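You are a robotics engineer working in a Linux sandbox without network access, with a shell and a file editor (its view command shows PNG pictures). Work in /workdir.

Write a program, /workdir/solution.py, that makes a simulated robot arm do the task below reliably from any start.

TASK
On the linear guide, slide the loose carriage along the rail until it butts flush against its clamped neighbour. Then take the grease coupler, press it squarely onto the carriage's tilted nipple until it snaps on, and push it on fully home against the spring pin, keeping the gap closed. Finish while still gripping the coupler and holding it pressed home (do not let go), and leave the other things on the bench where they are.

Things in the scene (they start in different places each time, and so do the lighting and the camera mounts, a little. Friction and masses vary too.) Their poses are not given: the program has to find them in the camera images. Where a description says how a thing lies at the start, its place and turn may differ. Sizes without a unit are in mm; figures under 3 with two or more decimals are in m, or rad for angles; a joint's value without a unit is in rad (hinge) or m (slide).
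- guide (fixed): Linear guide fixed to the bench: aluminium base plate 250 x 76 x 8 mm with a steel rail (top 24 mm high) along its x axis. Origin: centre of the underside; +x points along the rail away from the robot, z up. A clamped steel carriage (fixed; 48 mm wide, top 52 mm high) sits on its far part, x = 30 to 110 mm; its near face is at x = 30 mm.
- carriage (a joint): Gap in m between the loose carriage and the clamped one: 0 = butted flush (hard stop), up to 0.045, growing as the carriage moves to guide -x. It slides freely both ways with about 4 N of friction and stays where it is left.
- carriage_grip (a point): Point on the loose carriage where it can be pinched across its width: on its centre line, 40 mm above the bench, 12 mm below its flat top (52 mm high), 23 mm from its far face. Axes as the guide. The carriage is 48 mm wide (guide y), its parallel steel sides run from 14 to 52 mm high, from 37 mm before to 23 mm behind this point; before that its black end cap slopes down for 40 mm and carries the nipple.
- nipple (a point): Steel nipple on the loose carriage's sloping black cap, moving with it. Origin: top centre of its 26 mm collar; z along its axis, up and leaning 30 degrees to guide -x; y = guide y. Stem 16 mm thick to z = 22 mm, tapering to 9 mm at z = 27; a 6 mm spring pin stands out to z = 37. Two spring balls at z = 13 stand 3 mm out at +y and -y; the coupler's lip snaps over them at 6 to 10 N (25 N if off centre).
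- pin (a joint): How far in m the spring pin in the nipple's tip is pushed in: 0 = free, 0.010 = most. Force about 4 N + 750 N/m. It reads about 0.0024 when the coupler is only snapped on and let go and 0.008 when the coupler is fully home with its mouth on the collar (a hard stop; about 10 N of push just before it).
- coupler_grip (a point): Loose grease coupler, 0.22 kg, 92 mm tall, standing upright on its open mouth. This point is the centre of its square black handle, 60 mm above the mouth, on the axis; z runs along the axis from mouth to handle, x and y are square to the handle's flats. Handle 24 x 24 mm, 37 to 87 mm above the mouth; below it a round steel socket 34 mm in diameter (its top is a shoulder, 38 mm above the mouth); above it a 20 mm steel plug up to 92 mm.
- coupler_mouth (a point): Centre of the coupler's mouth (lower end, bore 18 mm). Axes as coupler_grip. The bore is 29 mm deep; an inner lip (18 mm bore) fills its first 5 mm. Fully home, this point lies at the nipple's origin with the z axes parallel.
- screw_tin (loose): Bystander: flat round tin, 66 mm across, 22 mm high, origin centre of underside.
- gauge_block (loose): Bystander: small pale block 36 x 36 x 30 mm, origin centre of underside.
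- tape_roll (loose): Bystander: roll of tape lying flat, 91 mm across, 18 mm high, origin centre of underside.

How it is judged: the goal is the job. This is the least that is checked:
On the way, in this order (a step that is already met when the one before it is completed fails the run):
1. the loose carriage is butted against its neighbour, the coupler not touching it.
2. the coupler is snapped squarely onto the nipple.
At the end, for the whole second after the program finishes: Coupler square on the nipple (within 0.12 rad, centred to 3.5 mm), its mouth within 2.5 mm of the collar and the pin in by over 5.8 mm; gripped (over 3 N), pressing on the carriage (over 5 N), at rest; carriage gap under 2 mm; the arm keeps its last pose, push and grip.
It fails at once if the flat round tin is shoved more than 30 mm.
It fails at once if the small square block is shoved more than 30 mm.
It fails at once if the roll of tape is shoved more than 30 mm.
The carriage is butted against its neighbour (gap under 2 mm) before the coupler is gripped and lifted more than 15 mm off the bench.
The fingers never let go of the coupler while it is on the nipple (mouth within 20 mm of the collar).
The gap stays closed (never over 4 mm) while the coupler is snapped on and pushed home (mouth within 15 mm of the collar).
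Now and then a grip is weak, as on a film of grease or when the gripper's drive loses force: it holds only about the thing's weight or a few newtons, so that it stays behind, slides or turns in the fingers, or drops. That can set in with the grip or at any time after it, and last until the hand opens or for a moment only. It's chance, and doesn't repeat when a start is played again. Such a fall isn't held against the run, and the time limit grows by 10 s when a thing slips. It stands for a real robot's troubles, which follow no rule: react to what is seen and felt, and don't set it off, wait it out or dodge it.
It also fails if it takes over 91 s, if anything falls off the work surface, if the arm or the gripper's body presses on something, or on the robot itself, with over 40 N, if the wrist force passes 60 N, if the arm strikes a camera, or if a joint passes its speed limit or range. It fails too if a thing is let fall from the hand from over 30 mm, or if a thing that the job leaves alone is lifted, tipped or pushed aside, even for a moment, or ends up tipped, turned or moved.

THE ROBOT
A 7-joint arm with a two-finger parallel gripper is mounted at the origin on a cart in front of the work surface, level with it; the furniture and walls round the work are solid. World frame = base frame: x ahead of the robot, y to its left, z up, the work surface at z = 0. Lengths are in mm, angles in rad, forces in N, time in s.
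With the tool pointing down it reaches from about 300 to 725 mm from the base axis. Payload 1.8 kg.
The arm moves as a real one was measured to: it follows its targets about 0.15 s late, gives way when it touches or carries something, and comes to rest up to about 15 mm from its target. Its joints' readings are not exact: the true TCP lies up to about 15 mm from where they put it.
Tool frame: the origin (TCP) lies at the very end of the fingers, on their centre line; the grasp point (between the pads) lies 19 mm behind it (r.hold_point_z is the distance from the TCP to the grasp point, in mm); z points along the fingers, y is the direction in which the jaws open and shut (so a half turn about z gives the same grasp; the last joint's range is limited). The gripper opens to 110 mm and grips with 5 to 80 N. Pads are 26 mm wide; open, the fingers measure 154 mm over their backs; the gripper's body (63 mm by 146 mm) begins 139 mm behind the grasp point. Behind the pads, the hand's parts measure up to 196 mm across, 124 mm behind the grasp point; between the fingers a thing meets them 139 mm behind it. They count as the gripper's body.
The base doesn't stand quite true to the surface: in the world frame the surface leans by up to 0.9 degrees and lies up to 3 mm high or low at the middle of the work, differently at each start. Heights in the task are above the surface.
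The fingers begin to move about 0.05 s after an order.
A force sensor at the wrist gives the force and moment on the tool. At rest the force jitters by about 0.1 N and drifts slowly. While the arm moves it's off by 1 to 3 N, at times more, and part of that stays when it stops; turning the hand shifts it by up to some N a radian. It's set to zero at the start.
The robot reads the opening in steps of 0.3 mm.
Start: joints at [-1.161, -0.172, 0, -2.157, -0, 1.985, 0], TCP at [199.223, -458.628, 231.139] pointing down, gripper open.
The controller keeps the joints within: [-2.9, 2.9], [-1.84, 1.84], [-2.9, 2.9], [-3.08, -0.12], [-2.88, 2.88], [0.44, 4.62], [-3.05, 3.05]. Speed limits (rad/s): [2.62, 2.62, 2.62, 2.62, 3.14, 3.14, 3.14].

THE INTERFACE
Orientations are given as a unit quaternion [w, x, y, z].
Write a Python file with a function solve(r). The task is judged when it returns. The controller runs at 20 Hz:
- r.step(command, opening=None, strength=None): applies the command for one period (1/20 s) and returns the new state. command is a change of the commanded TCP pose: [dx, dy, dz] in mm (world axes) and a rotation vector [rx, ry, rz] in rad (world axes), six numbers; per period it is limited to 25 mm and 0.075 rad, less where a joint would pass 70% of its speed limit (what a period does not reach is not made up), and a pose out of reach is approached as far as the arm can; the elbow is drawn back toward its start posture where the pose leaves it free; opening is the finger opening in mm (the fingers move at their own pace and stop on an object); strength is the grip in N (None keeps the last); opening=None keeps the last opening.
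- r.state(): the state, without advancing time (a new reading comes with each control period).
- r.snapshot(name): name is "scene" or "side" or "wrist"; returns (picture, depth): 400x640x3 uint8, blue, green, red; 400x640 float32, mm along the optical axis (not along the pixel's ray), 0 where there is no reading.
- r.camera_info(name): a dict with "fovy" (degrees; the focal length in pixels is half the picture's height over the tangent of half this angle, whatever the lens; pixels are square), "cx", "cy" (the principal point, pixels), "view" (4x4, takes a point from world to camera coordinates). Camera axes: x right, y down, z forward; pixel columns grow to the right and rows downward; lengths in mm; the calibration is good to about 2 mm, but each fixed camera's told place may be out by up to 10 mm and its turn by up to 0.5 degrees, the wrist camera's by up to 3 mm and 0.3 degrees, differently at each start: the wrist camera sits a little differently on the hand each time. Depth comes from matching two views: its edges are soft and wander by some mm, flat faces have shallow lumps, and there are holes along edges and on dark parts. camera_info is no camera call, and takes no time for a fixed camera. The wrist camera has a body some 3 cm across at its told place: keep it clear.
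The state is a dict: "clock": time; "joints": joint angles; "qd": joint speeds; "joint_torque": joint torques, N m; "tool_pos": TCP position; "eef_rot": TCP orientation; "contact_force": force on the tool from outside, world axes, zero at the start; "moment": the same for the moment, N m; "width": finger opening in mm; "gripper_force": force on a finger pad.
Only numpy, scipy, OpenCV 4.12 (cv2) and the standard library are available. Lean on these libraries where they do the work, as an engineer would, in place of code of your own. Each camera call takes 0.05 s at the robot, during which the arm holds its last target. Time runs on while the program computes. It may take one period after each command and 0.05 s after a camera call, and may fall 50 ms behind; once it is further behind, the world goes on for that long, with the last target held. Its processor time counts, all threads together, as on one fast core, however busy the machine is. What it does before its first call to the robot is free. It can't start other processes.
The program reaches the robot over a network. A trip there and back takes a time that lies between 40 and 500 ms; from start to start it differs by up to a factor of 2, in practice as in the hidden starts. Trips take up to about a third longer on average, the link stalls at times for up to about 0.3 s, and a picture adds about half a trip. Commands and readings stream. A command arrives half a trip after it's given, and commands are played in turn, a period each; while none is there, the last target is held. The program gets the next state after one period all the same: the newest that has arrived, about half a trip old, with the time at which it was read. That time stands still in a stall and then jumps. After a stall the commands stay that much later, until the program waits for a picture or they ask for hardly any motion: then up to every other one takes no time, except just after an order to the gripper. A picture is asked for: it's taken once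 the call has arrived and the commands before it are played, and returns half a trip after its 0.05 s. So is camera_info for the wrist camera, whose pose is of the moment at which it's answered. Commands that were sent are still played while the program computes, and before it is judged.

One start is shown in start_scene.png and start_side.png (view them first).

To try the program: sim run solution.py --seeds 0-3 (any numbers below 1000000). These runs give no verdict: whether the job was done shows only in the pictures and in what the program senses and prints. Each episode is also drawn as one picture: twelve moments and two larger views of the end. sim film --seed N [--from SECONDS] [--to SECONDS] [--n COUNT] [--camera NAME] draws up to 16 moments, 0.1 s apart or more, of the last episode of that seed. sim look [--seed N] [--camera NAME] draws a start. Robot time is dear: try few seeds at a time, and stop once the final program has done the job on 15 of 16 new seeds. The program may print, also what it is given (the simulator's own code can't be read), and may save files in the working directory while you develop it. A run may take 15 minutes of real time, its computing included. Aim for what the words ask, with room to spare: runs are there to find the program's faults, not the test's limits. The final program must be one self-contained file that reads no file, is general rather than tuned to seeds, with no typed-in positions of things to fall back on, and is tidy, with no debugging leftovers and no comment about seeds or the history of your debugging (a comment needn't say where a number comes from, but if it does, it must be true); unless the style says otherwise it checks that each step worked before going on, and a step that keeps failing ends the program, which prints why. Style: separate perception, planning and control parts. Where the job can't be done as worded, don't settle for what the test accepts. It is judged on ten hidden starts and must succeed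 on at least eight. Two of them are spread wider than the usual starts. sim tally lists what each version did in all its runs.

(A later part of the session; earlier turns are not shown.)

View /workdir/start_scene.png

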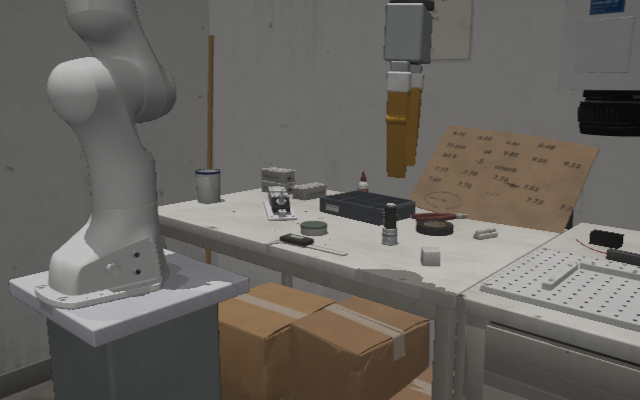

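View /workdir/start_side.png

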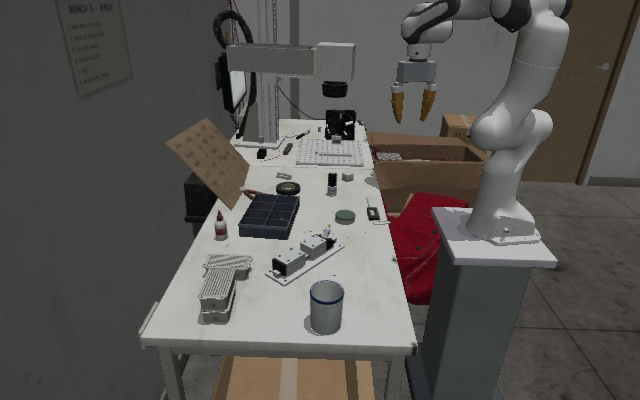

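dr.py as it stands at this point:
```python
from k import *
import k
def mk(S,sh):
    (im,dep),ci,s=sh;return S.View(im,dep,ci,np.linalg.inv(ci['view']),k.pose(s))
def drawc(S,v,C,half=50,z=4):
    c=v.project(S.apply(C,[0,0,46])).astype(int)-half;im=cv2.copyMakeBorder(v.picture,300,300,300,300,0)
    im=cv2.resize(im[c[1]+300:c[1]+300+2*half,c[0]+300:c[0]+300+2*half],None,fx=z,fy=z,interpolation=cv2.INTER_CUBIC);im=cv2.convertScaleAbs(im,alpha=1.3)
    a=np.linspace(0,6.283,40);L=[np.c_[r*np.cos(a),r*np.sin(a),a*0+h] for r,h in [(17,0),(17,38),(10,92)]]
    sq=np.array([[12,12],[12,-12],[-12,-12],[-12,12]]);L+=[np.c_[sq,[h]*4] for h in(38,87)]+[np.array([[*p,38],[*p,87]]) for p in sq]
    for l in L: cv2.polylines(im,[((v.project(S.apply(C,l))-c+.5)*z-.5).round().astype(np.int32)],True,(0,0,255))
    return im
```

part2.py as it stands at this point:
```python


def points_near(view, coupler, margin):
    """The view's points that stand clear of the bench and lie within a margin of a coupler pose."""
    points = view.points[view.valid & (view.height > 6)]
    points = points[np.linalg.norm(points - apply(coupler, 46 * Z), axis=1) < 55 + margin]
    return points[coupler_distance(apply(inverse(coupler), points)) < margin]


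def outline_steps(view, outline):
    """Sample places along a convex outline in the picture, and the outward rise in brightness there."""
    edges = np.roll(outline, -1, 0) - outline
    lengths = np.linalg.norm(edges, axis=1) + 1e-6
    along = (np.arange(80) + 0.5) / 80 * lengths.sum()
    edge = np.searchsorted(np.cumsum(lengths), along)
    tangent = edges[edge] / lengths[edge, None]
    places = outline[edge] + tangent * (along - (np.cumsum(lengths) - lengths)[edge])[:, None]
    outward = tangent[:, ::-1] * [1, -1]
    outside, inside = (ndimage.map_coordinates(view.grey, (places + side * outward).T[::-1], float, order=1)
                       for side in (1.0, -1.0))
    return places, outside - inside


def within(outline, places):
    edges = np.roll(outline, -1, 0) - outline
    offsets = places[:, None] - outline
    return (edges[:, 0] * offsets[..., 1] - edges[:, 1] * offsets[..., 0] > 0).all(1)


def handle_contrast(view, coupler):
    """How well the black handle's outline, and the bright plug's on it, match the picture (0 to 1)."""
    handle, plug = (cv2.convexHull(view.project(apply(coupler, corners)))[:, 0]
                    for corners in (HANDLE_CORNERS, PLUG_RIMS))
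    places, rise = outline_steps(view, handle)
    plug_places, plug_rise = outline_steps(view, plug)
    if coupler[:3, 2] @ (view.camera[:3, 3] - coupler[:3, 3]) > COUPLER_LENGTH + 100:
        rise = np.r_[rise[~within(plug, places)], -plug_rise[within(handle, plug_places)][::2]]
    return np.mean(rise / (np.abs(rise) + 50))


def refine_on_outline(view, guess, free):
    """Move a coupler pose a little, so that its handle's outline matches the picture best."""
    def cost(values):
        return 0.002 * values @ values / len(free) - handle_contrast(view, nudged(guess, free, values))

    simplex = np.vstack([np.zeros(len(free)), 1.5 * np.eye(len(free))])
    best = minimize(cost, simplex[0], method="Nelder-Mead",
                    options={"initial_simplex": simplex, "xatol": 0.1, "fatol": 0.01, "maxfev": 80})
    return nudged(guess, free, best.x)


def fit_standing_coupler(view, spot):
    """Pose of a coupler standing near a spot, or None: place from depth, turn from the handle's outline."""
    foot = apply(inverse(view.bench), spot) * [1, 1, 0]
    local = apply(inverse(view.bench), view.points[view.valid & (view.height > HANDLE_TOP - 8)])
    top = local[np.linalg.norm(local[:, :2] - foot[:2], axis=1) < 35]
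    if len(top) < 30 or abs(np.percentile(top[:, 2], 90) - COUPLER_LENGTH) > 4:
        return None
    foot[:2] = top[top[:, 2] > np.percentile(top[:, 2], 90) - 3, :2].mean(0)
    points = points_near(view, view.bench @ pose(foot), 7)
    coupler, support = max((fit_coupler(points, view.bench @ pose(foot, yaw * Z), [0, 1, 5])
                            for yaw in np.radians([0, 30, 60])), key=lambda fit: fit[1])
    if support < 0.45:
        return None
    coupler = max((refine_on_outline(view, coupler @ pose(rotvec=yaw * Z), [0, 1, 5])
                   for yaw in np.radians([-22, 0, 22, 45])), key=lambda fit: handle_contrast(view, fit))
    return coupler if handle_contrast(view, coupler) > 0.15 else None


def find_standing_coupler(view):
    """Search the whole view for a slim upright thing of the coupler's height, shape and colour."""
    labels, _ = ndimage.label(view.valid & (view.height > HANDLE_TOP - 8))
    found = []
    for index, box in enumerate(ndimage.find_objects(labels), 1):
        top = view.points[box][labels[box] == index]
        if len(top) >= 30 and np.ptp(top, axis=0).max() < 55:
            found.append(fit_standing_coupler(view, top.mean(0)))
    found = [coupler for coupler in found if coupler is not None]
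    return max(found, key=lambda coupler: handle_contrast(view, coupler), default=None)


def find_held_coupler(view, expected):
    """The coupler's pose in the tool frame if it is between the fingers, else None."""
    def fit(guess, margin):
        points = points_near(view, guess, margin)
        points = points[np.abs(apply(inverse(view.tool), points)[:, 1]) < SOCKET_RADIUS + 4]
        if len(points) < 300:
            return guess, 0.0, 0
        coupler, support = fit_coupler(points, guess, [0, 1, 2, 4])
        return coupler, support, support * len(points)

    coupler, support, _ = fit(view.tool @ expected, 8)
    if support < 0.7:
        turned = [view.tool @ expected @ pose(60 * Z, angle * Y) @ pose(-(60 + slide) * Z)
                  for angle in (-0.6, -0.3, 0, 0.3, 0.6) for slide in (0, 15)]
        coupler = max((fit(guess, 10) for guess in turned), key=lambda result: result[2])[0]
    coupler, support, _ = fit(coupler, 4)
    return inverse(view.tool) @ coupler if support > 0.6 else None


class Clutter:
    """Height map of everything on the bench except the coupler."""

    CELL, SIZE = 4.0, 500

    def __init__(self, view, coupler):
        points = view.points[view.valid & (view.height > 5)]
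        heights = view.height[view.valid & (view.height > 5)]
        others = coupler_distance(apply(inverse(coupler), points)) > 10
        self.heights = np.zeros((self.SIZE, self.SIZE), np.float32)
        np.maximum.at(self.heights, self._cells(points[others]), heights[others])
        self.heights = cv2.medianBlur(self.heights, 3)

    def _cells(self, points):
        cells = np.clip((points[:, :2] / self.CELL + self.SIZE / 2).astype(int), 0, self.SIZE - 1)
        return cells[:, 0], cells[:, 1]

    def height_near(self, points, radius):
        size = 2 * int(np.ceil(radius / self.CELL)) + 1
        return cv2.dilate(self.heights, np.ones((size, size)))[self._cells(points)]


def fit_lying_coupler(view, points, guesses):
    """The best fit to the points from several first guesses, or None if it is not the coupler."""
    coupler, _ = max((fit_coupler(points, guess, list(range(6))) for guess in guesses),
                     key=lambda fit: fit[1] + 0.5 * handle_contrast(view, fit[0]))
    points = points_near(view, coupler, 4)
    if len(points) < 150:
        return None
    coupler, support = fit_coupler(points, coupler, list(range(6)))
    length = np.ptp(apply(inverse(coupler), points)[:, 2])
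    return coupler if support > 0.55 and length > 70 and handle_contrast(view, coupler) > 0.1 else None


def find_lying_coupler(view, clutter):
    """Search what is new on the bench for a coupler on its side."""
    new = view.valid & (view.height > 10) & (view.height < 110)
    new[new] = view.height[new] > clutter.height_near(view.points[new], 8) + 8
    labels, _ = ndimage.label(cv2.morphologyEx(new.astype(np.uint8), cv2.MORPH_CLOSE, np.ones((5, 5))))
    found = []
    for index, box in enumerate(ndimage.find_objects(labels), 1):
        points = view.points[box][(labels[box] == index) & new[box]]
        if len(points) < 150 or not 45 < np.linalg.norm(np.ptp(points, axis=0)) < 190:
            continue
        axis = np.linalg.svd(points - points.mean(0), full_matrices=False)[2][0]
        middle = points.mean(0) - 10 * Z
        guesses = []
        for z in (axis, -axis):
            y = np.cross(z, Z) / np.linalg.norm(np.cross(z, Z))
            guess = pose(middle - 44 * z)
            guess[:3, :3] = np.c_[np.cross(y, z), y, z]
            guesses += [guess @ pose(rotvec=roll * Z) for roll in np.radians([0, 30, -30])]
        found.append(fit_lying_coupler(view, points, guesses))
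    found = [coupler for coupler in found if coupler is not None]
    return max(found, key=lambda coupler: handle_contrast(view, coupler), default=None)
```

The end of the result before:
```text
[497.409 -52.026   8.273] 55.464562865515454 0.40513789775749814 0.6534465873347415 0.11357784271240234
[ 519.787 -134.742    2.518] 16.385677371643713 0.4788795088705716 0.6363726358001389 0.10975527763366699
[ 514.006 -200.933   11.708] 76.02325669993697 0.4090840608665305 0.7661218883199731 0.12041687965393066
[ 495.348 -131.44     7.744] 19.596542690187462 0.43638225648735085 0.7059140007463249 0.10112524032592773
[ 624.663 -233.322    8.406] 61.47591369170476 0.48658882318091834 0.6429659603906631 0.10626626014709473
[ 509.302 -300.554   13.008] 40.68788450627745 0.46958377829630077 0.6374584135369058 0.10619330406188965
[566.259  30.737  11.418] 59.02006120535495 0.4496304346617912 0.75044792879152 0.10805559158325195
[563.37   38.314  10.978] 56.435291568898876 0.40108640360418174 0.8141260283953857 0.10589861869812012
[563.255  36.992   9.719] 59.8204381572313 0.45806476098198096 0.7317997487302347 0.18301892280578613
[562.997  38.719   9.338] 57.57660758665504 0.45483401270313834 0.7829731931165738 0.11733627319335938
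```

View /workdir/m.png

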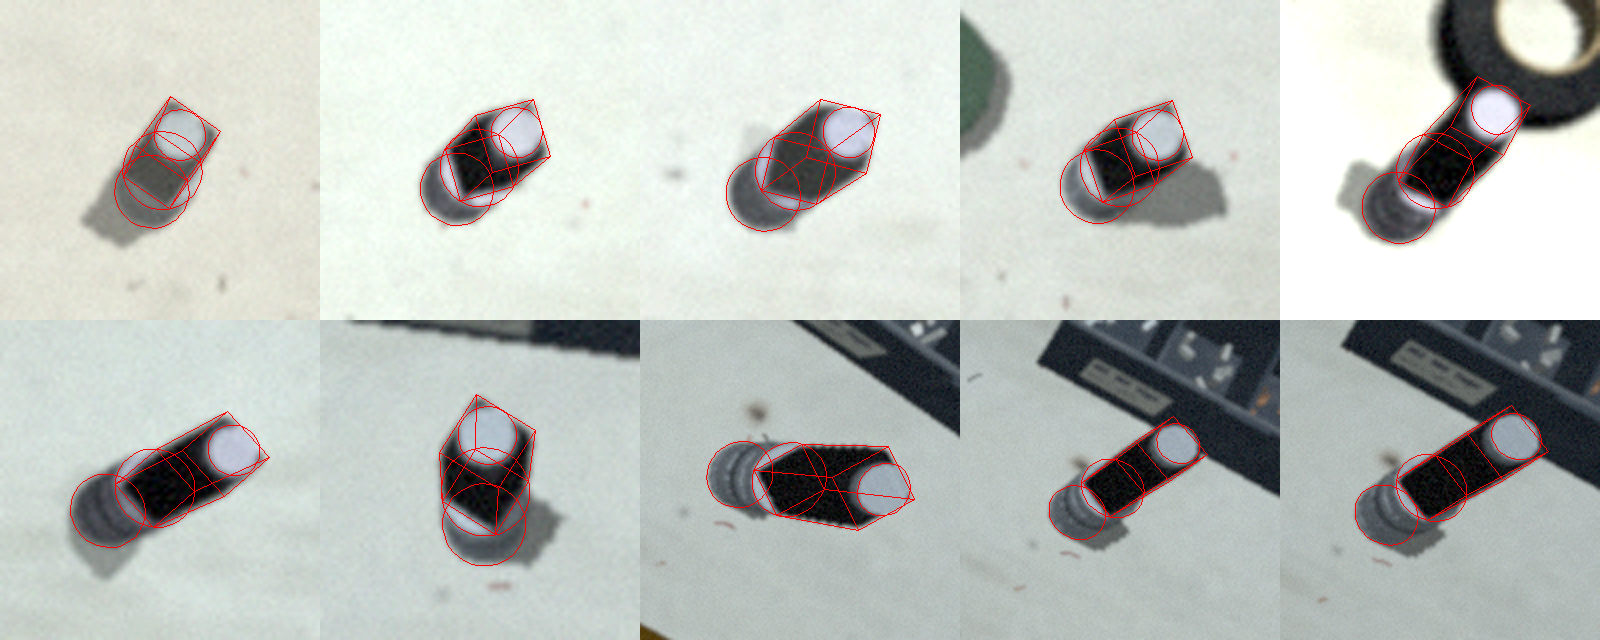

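```bash
cd /workdir; python3 - <<'E'
s=open('part2.py').read()
s=s.replace('''    """Height map of everything on the bench except the coupler."""
''','''    """Maps of the bench without the coupler: the height of things, and the room around each bare spot."""
''')
a=s.index("        points = view.points[view.valid & (view.height > 5)]");b=s.index("    def _cells")
s=s[:a]+'''        raised = view.valid & (view.height > 5)
        points, heights = view.points[raised], view.height[raised]
        others = coupler_distance(apply(inverse(coupler), points)) > 10
        self.heights = np.zeros((self.SIZE, self.SIZE), np.float32)
        np.maximum.at(self.heights, self._cells(points[others]), heights[others])
        self.heights = cv2.medianBlur(self.heights, 3)
        bare = np.zeros_like(self.heights, np.uint8)
        bare[self._cells(view.points[view.valid & (np.abs(view.height) < 3)])] = 1
        bare[self._cells(points[~others])] = 1
        self.room = ndimage.distance_transform_edt(cv2.morphologyEx(bare, cv2.MORPH_CLOSE, np.ones((3, 3)))) * self.CELL

'''+s[b:]
s=s.replace('''np.ones((size, size)))[self._cells(points)]
''','''np.ones((size, size)))[self._cells(points)]

    def bare_spots(self):
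        """Centres (xy) of the roomiest stretches of bare bench."""
        return (np.argwhere(self.room >= min(60, 0.8 * self.room.max())) + 0.5 - self.SIZE / 2) * self.CELL
''')
open('part2.py','w').write(s)
E
cat > part3.py <<'E'


# ------------------------------------------------------------------------------------ planning

# The arm's links as modified Denavit-Hartenberg rows (a, d, alpha); the last d reaches to the TCP.
LINKS = [(0, 333, 0), (0, 0, -np.pi / 2), (0, 316, np.pi / 2), (82.5, 0, np.pi / 2),
         (-82.5, 384, -np.pi / 2), (0, 0, np.pi / 2), (88, 348.3, np.pi / 2)]
LINK_FRAMES = [pose((a, 0, 0), alpha * X) @ pose(d * Z) for a, d, alpha in LINKS]
JOINT_LOW = np.array([-2.9, -1.84, -2.9, -3.08, -2.88, 0.44, -3.05])
JOINT_HIGH = np.array([2.9, 1.84, 2.9, -0.45, 2.88, 4.62, 3.05])    # joint 4: short of a straight elbow
POINTING_DOWN = pose(rotvec=np.pi * X)

PAD_HALF_WIDTH, PAD_HALF_LENGTH = 13.0, 19.0
STANDOFF = 62.0         # mouth above the collar where the coupler is lined up
GRASP_OPENING = 64.0

Grasp = namedtuple("Grasp", "tool approach held")     # held: the coupler's pose in the tool frame


def tool_pose(position, heading, tilt=0.0):
    """Fingers down with the camera toward `heading`; a positive tilt swings the fingertips that way."""
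    return pose(position, heading * Z) @ pose(rotvec=-tilt * Y) @ POINTING_DOWN


def heading_of(vector):
    return np.arctan2(vector[1], vector[0])


def blend(start, goal, last_joint):
    """A straight path, as a function of 0..1, and its turn. The hand twists the way joint 7 has room for."""
    def lean_and_twist(frame):
        lean = swing(-Z, frame[:3, 2])
        return lean, heading_of(Rotation.from_rotvec(-lean).apply(frame[:3, 0]))

    (lean0, twist0), (lean1, twist1) = lean_and_twist(start), lean_and_twist(goal)
    room = last_joint + heading_of(goal[:3, 3]) - heading_of(start[:3, 3])
    twist = (twist1 - twist0 - room + np.pi) % (2 * np.pi) - np.pi + room

    def at(t):
        return (pose(start[:3, 3] + t * (goal[:3, 3] - start[:3, 3]), lean0 + t * (lean1 - lean0))
                @ pose(rotvec=(twist0 + t * twist) * Z) @ POINTING_DOWN)

    return at, np.hypot(twist, np.linalg.norm(lean1 - lean0))


def kinematics(joints):
    """The tool's pose and the Jacobian (m and rad)."""
    frame, frames = np.eye(4), []
    for link, angle in zip(LINK_FRAMES, joints):
        cos, sin = np.cos(angle), np.sin(angle)
        frame = frame @ link @ [[cos, -sin, 0, 0], [sin, cos, 0, 0], [0, 0, 1, 0], [0, 0, 0, 1]]
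        frames.append(frame)
    axes, origins = np.array(frames)[:, :3, 2], np.array(frames)[:, :3, 3]
    return frame, np.vstack([np.cross(axes, frame[:3, 3] - origins).T / 1000, axes.T])


def joint_margin(joints, waypoints):
    """The least room any joint has left at the waypoints; negative if they cannot be followed."""
    margin = np.inf
    for goal in waypoints:
        start = kinematics(joints)[0]
        path, turn = blend(start, goal, joints[6])
        count = int(max(np.linalg.norm(goal[:3, 3] - start[:3, 3]) / 50, turn / 0.25)) + 1
        for t in [*np.arange(1, count + 1) / count, 1, 1]:
            tool, jacobian = kinematics(joints)
            wanted = path(t)
            error = np.r_[(wanted[:3, 3] - tool[:3, 3]) / 1000, turn_between(tool, wanted)]
            elbow = -0.2 * joints[2] * np.eye(7)[2]
            joints = joints + elbow + jacobian.T @ np.linalg.solve(
                jacobian @ jacobian.T + 1e-4 * np.eye(6), error - jacobian @ elbow)
        if np.linalg.norm(error) > 0.01:
            return -1.0
        margin = min(margin, (joints - JOINT_LOW).min(), (JOINT_HIGH - joints).min())
    return margin


def held_pose(slant, height, reach):
    """The coupler in the tool frame, its mouth slanted toward the camera.

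    The point of its axis `height` above the mouth lies `reach` behind the fingertips.
    """
    return pose(-reach * Z, slant * Y) @ POINTING_DOWN @ pose(-height * Z)


def insertion_pose(guide, held, height):
    """The tool's pose that puts the coupler's mouth on the nipple's axis, `height` above the collar."""
    return guide.nipple @ pose(height * Z) @ inverse(held)


def insertion_margin(joints, guide, held):
    """Joint room for lining up and for pressing, when the target leads the giving arm."""
    return joint_margin(joints, [insertion_pose(guide, held, height) for height in (STANDOFF, -30)])


def hand_clearance(tool, clutter):
    """The least height of the open hand's outline over the clutter beneath it."""
    finger = GRASP_OPENING / 2
    outline = [(x, side * y, z) for side in (-1, 1) for x in (-PAD_HALF_WIDTH, PAD_HALF_WIDTH)
               for y, z in ((finger, 0), (finger + 8, 0), (finger + 18, -40), (finger + 25, -90))]
    outline += [(x, y, -140) for x in (-35, 35) for y in (-98, -50, 0, 50, 98)] + [(95, 10, -205)]
    points = apply(tool, outline)
    return (points[:, 2] - clutter.height_near(points, 4)).min()


def grasp_options(coupler):
    """Grasps across the handle's flats, each with a cost.

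    The coupler is held at a slant. That keeps the hand nearly upright at the nipple, where a hand
    in line with the nipple would fold the elbow to its stop, and it shows the socket to the camera.
    """
    standing = coupler[2, 2] > 0.9
    for quarter in range(4):
        turned = coupler @ pose(rotvec=quarter * np.pi / 2 * Z)
        if standing:
            for slant in np.radians([25, 15, 35, 5]):
                to_corner = PAD_HALF_LENGTH * np.cos(slant) + PAD_HALF_WIDTH * np.sin(slant)
                yield turned, held_pose(slant, SHOULDER + to_corner + 4, PAD_HALF_LENGTH), abs(slant - 0.44)
        elif turned[2, 0] < -0.65:
            level = turned @ pose(rotvec=np.arctan2(-turned[2, 1], -turned[2, 0]) * Z)
            for slant in np.radians([55, 70, 85, 100]):
                yield level, held_pose(slant, 64, 5), slant - 0.9


def plan_grasp(joints, coupler, guide, clutter, bench):
    """The best grasp that the arm can reach and the hand has room for."""
    options = []
    for turned, held, cost in grasp_options(coupler):
        tool = turned @ inverse(held)
        twist = np.linalg.norm(turn_between(tool, insertion_pose(guide, held, 0)))
        options.append((2 * cost + 0.3 * twist, Grasp(tool, tool @ pose(-65 * Z), held)))
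    fallback, fallback_room = None, 0.0
    for _, grasp in sorted(options, key=lambda option: option[0]):
        if hand_clearance(shifted(grasp.tool, -apply(bench, grasp.tool[:3, 3] * [1, 1, 0]) * Z), clutter) < 1:
            continue
        room = joint_margin(joints, [grasp.approach, grasp.tool])
        if room > 0.15 and (coupler[2, 2] < 0.9 or insertion_margin(joints, guide, grasp.held) > 0.1):
            return grasp
        if room > fallback_room:
            fallback, fallback_room = grasp, room
    if fallback is None:
        raise Failure("no grasp of the coupler is within reach and clear of other things")
    return fallback


def plan_set_down(joints, tool, held, clutter, bench):
    """The tool's pose that stands the coupler upright on bare bench close by."""
    spots = clutter.bare_spots()
    mouth = (tool @ held)[:3, 3]
    spots = spots[np.argsort(np.linalg.norm(spots - mouth[:2], axis=1))]
    heading = heading_of(tool[:3, 0])
    for spot in spots[:400:40]:
        for turn in (0, 0.8, -0.8, 1.6, -1.6, 2.4, -2.4):
            goal = bench @ pose((*spot, 0), (heading + turn) * Z) @ inverse(held)
            if hand_clearance(goal, clutter) > 15 and joint_margin(joints, [shifted(goal, 60 * Z), goal]) > 0.15:
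                return goal
    raise Failure("there is no bare spot within reach to set the coupler down")


# ------------------------------------------------------------------------------------- control

PERIOD = 0.05


class Arm:
    """Streams targets to the soft, late arm and trims them until the measured pose agrees."""

    def __init__(self, robot):
        self.robot = robot
        self.states = deque([robot.state()], maxlen=4)
        self.lens = robot.camera_info("wrist")
        self.mount = inverse(self.tool) @ inverse(self.lens["view"])
        self.target, self.command = self.tool, self.tool
        self.trim = np.zeros(6)
        self.lag = 10       # periods from a command to the reading that shows it

    @property
    def state(self):
        return self.states[-1]

    @property
    def joints(self):
        return np.array(self.state["joints"])

    @property
    def tool(self):
        return pose(self.state["tool_pos"], Rotation.from_quat(np.roll(self.state["eef_rot"], -1)).as_rotvec())

    @property
    def force(self):
        return np.mean([state["contact_force"] for state in self.states], axis=0)

    @property
    def gain(self):
        """Share of an error that may be corrected in one period without ringing."""
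        return 0.6 / self.lag

    def tick(self, opening=None, strength=None):
        shift = self.target[:3, 3] + self.trim[:3] - self.command[:3, 3]
        turn = turn_between(self.command, pose(rotvec=self.trim[3:]) @ self.target)
        shift *= min(1, 24 / (np.linalg.norm(shift) + 1e-9))
        turn *= min(1, 0.07 / (np.linalg.norm(turn) + 1e-9))
        position = self.command[:3, 3] + shift
        self.command = pose(rotvec=turn) @ self.command
        self.command[:3, 3] = position
        self.states.append(self.robot.step(np.r_[shift, turn], opening, strength))

    def wait(self, periods):
        for _ in range(periods):
            self.tick()

    def move(self, goal, speed=300.0, turn_rate=0.85, abort=lambda: False):
        """Send a smooth straight move; the arm is still on its way on return. False if aborted."""
        path, turn = blend(self.target, goal, self.joints[6])
        length = np.linalg.norm(goal[:3, 3] - self.target[:3, 3])
        count = int(max(length / speed, turn / turn_rate, np.sqrt(length / 180), 0.2) / PERIOD) + 1
        for t in np.arange(1, count + 1) / count:
            self.target = path(t * t * (3 - 2 * t))
            self.tick()
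            if abort():
                return False
        return True

    def rest(self):
        """Wait until the last move has been played and the tool stands still."""
        self.wait(self.lag)
        for _ in range(20):
            first = self.states[0]
            if (self.state["clock"] - first["clock"] > 2 * PERIOD
                    and np.linalg.norm(self.state["tool_pos"] - first["tool_pos"]) < 0.6):
                return
            self.tick()

    def measure_lag(self, goal):
        """Make a long move, and take the lag from when the tool is seen to pass half way."""
        start, span = self.target[:3, 3], goal[:3, 3] - self.target[:3, 3]
        late = []

        def note():
            sent, seen = ((position - start) @ span / (span @ span)
                          for position in (self.target[:3, 3], self.state["tool_pos"]))
            late.append(sent > 0.5 > seen)

        self.move(goal, abort=note)
        self.lag = int(np.clip(sum(late), 7, 18))

    def error(self, point=(0, 0, 0)):
        """What is left to go, for a point of the tool and for the tool's turn."""
        tool = self.tool
        return np.r_[apply(self.target, point) - apply(tool, point), turn_between(tool, self.target)]

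    def settle(self, tolerance, point=(0, 0, 0), timeout=3.5):
        """Trim until a point of the tool is within the tolerance of its target."""
        self.wait(self.lag)
        for _ in range(int(timeout / PERIOD)):
            error = self.error(point)
            if np.linalg.norm(error[:3]) < tolerance and np.linalg.norm(error[3:]) < 0.03:
                break
            self.trim += self.gain * np.r_[np.clip(error[:3], -10, 10), 0.5 * error[3:]]
            self.tick()
        if np.linalg.norm(self.error(point)[:3]) > tolerance + 6:
            raise Failure("the arm does not reach its target")

    def set_fingers(self, opening, strength=None):
        """Order an opening and wait for the fingers to stop. Returns the opening they came to."""
        self.tick(opening, strength)
        self.wait(self.lag)
        for _ in range(30):
            if (self.state["clock"] - self.states[0]["clock"] > 2 * PERIOD
                    and np.ptp([state["width"] for state in self.states]) < 0.4):
                break
            self.tick()
        return self.state["width"]

    def look(self):
        self.rest()
        picture, depth = self.robot.snapshot("wrist")
        self.states.append(self.robot.state())
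        return View(picture, depth, self.lens, self.tool @ self.mount, self.tool)

    def press(self, direction, force, zero, speed, travel, steer=lambda load: None):
        """Feed along a direction until the tool presses with `force`. False if the travel runs out.

        `zero` is the force reading without contact; `steer` is called with the load every period.
        """
        fed, firm = 0.0, 0
        for _ in range(int(14 / PERIOD)):
            load = self.force - zero
            push = -load @ direction
            firm = firm + 1 if push > force else 0
            if firm >= 3:
                return True
            if fed > travel or np.linalg.norm(load) > 42:
                return False
            step = np.clip(1.2 * self.gain * (force + 4 - push), -speed * PERIOD, speed * PERIOD)
            self.target = shifted(self.target, step * direction)
            fed += step
            steer(load)
            self.tick()
        return False

    def unload(self, direction):
        """Take back what the target leads the tool by along a direction."""
        self.move(shifted(self.target, -direction * max(self.error()[:3] @ direction - 3, 0)))


class Insertion:
    """Steers the coupler's mouth down the nipple: by position while free, by side force once on it."""

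    def __init__(self, arm, nipple, held):
        self.arm, self.nipple, self.held = arm, nipple, held
        self.axis = nipple[:3, 2]

    @property
    def height(self):
        return apply(inverse(self.nipple) @ self.arm.tool, self.held[:3, 3])[2]

    def __call__(self, load):
        arm = self.arm
        error = arm.error(self.held[:3, 3])
        side = across(load, self.axis)
        size = np.linalg.norm(side)
        arm.trim[3:] += 0.5 * arm.gain * error[3:]
        if self.height > 23 and size < 2:
            arm.trim[:3] += arm.gain * across(error[:3], self.axis)
        elif size > 0.7:
            arm.trim[:3] += arm.gain * side * (1 - 0.7 / size)


# ------------------------------------------------------------------------------------- the job

SURVEY_POSES = [tool_pose((350, 30, 380), 0.0, 0.33), tool_pose((330, 220, 380), 0.5, 0.33),
                tool_pose((340, -190, 380), -0.3, 0.33)]
TRAVEL_HEIGHT = 165.0
GRIP_FORCE = 60.0
HOME_FORCE = 19.0
ATTEMPTS = 4


class Job:
    def __init__(self, robot):
        self.arm = Arm(robot)
        self.guide = self.coupler = self.clutter = self.bench = self.held = None

    def run(self):
        self.survey()
        self.butt_carriage()
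        for _ in range(ATTEMPTS):
            if self.pick_coupler() and self.carry_to_nipple() and self.press_home():
                return
        raise Failure("the coupler would not stay in the fingers or go onto the nipple")

    def say(self, text):
        print(f"{self.arm.state['clock']:5.1f} s  {text}")

    def look(self):
        view = self.arm.look()
        self.bench = view.bench
        return view

    def travel(self, goal):
        """Move the empty hand to a pose, passing over the things on the bench."""
        arm = self.arm
        if np.linalg.norm(goal[:2, 3] - arm.target[:2, 3]) > 60:
            if arm.target[2, 3] < TRAVEL_HEIGHT - 25:
                arm.move(shifted(arm.target, (TRAVEL_HEIGHT - arm.target[2, 3]) * Z))
            if goal[2, 3] < TRAVEL_HEIGHT - 25:
                arm.move(shifted(goal, (TRAVEL_HEIGHT - goal[2, 3]) * Z))
        arm.move(goal)

    def survey(self):
        self.arm.measure_lag(SURVEY_POSES[0])
        for viewpoint in SURVEY_POSES:
            self.arm.move(viewpoint)
            view = self.look()
            self.guide = self.guide or find_guide(view)
            if self.coupler is None:
                self.coupler = find_standing_coupler(view)
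                self.clutter = None if self.coupler is None else Clutter(view, self.coupler)
            if self.guide is not None and self.coupler is not None:
                return
        raise Failure(f"the {'guide' if self.guide is None else 'coupler'} was not found")

    def carriage_pose(self, height):
        frame = self.guide.frame
        return frame @ tool_pose((CARRIAGE_GRIP_X - self.guide.gap, 0, height), 0.0)

    def measure_guide(self):
        """Look at the guide from above the loose carriage."""
        for rise in (0, 30, 60):
            self.travel(self.carriage_pose(120 + rise))
            guide = find_guide(self.look(), self.guide)
            if guide is not None:
                self.guide = guide
                return
        raise Failure("the guide's carriages cannot be made out")

    def butt_carriage(self):
        arm = self.arm
        for attempt in range(ATTEMPTS + 1):
            arm.tick(85)
            self.measure_guide()
            self.say(f"gap {self.guide.gap:.1f} mm")
            if self.guide.gap < 0.9:
                return
            if attempt == ATTEMPTS:
                raise Failure("the carriage will not butt against its neighbour")
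            rail = self.guide.frame[:3, 0]
            arm.move(self.carriage_pose(34))
            arm.settle(3.0)
            zero = arm.force
            if abs(arm.set_fingers(0, 40) - 48) < 4:
                arm.press(rail, 11, zero, speed=25, travel=self.guide.gap + 35)
                arm.unload(rail)
            arm.set_fingers(85)
            arm.move(shifted(arm.target, 60 * Z))
            self.guide = self.guide._replace(gap=0.0)

    def spot_coupler(self, view):
        standing = find_standing_coupler(view)
        return standing if standing is not None else find_lying_coupler(view, self.clutter)

    def search_coupler(self):
        """Find the coupler again after it was lost."""
        self.arm.tick(110)
        for viewpoint in SURVEY_POSES:
            self.travel(viewpoint)
            self.coupler = self.spot_coupler(self.look())
            if self.coupler is not None:
                return
        raise Failure("the coupler was lost and cannot be found")

    def approach_coupler(self):
        """Bring the open hand in front of the coupler. Returns the grasp, planned from a look there."""
        arm = self.arm
        for _ in range(ATTEMPTS):
            if self.coupler is None:
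                self.search_coupler()
            arm.tick(GRASP_OPENING)
            self.travel(plan_grasp(arm.joints, self.coupler, self.guide, self.clutter, self.bench).approach)
            self.coupler = self.spot_coupler(self.look())
            if self.coupler is not None:
                grasp = plan_grasp(arm.joints, self.coupler, self.guide, self.clutter, self.bench)
                if (np.linalg.norm(turn_between(arm.target, grasp.approach)) < 0.4
                        and np.linalg.norm(grasp.approach[:3, 3] - arm.target[:3, 3]) < 30):
                    return grasp
        raise Failure("the coupler cannot be made out from close by")

    def pick_coupler(self):
        """Grip the coupler and lift it a little. False, with the hand open, if it did not come along."""
        arm = self.arm
        grasp = self.approach_coupler()
        arm.move(grasp.approach)
        arm.move(grasp.tool)
        arm.settle(1.8)
        width = arm.set_fingers(0, GRIP_FORCE)
        gripped = arm.tool
        if abs(width - HANDLE_WIDTH) < 2.5 and arm.state["gripper_force"] > GRIP_FORCE / 3:
            arm.move(shifted(arm.target, 22 * Z))
            view = self.look()
            self.held = find_held_coupler(view, inverse(gripped) @ self.coupler_as_gripped(grasp))
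            if self.held is not None and self.lifted(view, grasp):
                self.say("coupler lifted")
                return True
            if self.held is not None:
                arm.move(shifted(arm.target, -max(self.rise(view, grasp) - 2, 0) * Z))
        self.say(f"the grip failed (opening {width:.1f} mm, {arm.state['gripper_force']:.0f} N)")
        self.let_go()
        return False

    @staticmethod
    def coupler_as_gripped(grasp):
        return grasp.tool @ grasp.held

    def rise(self, view, grasp):
        return (view.tool @ self.held - self.coupler_as_gripped(grasp))[2, 3]

    def lifted(self, view, grasp):
        return self.rise(view, grasp) > view.tool[2, 3] - grasp.tool[2, 3] - 5

    def let_go(self):
        arm = self.arm
        arm.rest()
        arm.set_fingers(GRASP_OPENING)
        arm.move(arm.target @ pose(-65 * Z))
        self.held = None

    def dropped(self):
        return self.arm.state["width"] < PLUG_RADIUS

    def carry(self, goal):
        """Carry the coupler to a tool pose, over the things on the bench. False if it falls."""
        arm = self.arm
        mouths = [(frame @ self.held)[:3, 3] for frame in (arm.target, goal)]
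        under = self.clutter.height_near(np.linspace(*mouths, 40), 40).max()
        height = apply(self.bench, mouths[0] * [1, 1, 0])[2] + min(under, 85) + 25
        stops = [shifted(frame, (height - mouth[2]) * Z) for frame, mouth in zip((arm.target, goal), mouths)
                 if mouth[2] < height - 5]
        return all(arm.move(stop, speed=220, abort=self.dropped) for stop in [*stops, goal])

    def lose_coupler(self):
        self.say("the coupler fell from the fingers")
        self.coupler = self.held = None
        return False

    def set_down(self):
        """Stand the coupler on the bench and let go, so that it can be gripped afresh."""
        arm = self.arm
        goal = plan_set_down(arm.joints, arm.target, self.held, self.clutter, self.bench)
        if not self.carry(shifted(goal, 25 * Z)):
            return self.lose_coupler()
        held = find_held_coupler(self.look(), self.held)
        if held is None:
            return self.lose_coupler()
        mouth = apply(inverse(self.bench) @ goal, self.held[:3, 3]) * [1, 1, 0]
        self.coupler = self.bench @ pose(mouth, heading_of((goal @ self.held)[:3, 0]) * Z)
        arm.move(self.coupler @ pose(10 * Z) @ inverse(held))
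        arm.rest()
        arm.press(-Z, 4, arm.force, speed=20, travel=40)
        arm.unload(-Z)
        self.let_go()
        return False

    def carry_to_nipple(self):
        """Line the coupler up above the nipple. False, with the hand open, if it needs a new grip."""
        arm = self.arm
        if insertion_margin(arm.joints, self.guide, self.held) < 0.03:
            self.say("this grip does not reach the nipple")
            return self.set_down()
        if not self.carry(insertion_pose(self.guide, self.held, STANDOFF + 8)):
            return self.lose_coupler()
        view = self.look()
        before, self.held = self.held, find_held_coupler(view, self.held)
        if self.held is None:
            return self.lose_coupler()
        slip = np.linalg.norm((self.held - before)[:3, 3])
        if slip > 4 or arm.state["gripper_force"] < GRIP_FORCE / 3:
            self.say(f"the grip is weak (mouth moved {slip:.1f} mm, {arm.state['gripper_force']:.0f} N)")
            return self.set_down()
        guide = find_guide(view, self.guide)
        if guide is None:
            raise Failure("the guide cannot be made out past the coupler")
        self.guide = guide
        return True

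    def press_home(self):
        arm = self.arm
        nipple = self.guide.nipple
        arm.move(insertion_pose(self.guide, self.held, STANDOFF))
        arm.settle(2.5, self.held[:3, 3])
        zero = arm.force
        insertion = Insertion(arm, nipple, self.held)
        ok = arm.press(-nipple[:3, 2], HOME_FORCE, zero, speed=14, travel=STANDOFF + 60, steer=insertion)
        view = self.look()
        held, guide = find_held_coupler(view, self.held), find_guide(view, self.guide)
        seat = inverse(guide.nipple) @ view.tool @ held
        self.say(f"{ok} {insertion.height} {seat[:3, 3]} {swing(Z, seat[:3, 2])} {guide.gap} {arm.force - zero}")
        return True


def solve(r):
    try:
        Job(r).run()
    except Failure as failure:
        print(f"stopped: {failure}")
E
cat > rec.py <<'E'


import pickle as _p, time as _t, traceback as _tb
_solve = solve
class _R:
    def __init__(s, r): s.r=r; s.log=[]; s.shots=[]; s.ci=None; s.job=None
    def state(s): return s.r.state()
    def camera_info(s,n): s.ci=s.r.camera_info(n); return s.ci
    def step(s,c,o=None,f=None):
        st=s.r.step(c,o,f); j=_J[0]; a=j.arm
        s.log.append(dict(st,target=a.target.copy(),trim=a.trim.copy(),held=j.held,nipple=None if j.guide is None else j.guide.nipple)); return st
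    def snapshot(s,n):
        x=s.r.snapshot(n); st=s.r.state(); j=_J[0]; a=j.arm
        T=pose(st["tool_pos"], Rotation.from_quat(np.roll(st["eef_rot"], -1)).as_rotvec())
        s.shots.append(((x[0],x[1].astype(np.float32)),dict(s.ci,view=inverse(T@a.mount)),dict(st,held=j.held,coupler=j.coupler,guide=None if j.guide is None else tuple(j.guide)))); return x
_J=[]
_init=Job.__init__
def _i(s,r): _J[:]=[s]; _init(s,r)
Job.__init__=_i
def solve(r):
    np.set_printoptions(precision=2,suppress=True)
    R=_R(r)
    try: _solve(R)
    except Exception: print(_tb.format_exc())
    n='data/r_%d.pkl'%(_t.time()*1e4%1e9); print(n,'lag',_J[0].arm.lag)
    _p.dump((R.log,R.shots),open(n,'wb'))
E
cat > mk.sh <<'E'
cat part1.py part2.py part3.py > solution.py; cat solution.py rec.py > dev.py
E
sh mk.sh; cat > a4.py <<'E'
from dr import *
import solution as S,time
for f in sorted(glob.glob('data/ov_*')):
    sh=pickle.load(open(f,'rb'))[1][0];v=mk(S,sh);g=S.find_guide(v)._replace(gap=0);C=S.find_standing_coupler(v);cl=S.Clutter(v,C);q=sh[2]['joints']
    t=time.time();G=S.plan_grasp(q,C,g,cl,v.bench);t=time.time()-t
    print(G.tool[:3,3],G.tool[:3,2],S.heading_of(G.tool[:3,0]),S.joint_margin(q,[G.approach,G.tool]),S.insertion_margin(q,g,G.held),t,S.plan_set_down(q,S.insertion_pose(g,G.held,60),G.held,cl,v.bench)[:3,3])
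print(G.held)
E
python3 a4.py
```

```text
[492.857 -58.519  55.784] [-0.24  -0.35  -0.905] 0.9673580554196993 1.0118366014693088 0.9929494463187671 0.00791788101196289 [624.67  184.117  55.159]
[ 510.801 -137.151   49.779] [-0.381 -0.116 -0.917] 0.28381686348170815 1.1586112299235471 0.5311151517291433 0.00814509391784668 [398.426  52.663  47.316]
[ 506.064 -198.75    59.166] [-0.407  0.097 -0.908] -0.2459057605325054 0.9043221421804077 0.5645702157179042 0.007547140121459961 [498.8    86.399  57.677]
[ 486.994 -134.415   55.089] [-0.383 -0.136 -0.914] 0.3420302344611872 1.205911096459473 0.5543962740265811 0.007225513458251953 [418.085 229.859  56.106]
[ 620.184 -240.874   55.767] [-0.189 -0.362 -0.913] 1.0698432741601362 1.0293248850191155 0.6505579395852741 0.007908105850219727 [458.56  197.09   58.152]
[ 503.159 -305.846   60.489] [-0.319 -0.274 -0.907] 0.7102085612713085 1.2260573539572 0.7516379374977409 0.007969141006469727 [443.382 313.315  61.158]
[[ 0.906  0.    -0.423 27.349]
 [ 0.    -1.    -0.     0.   ]
 [-0.423  0.    -0.906 39.651]
 [ 0.     0.     0.     1.   ]]
```

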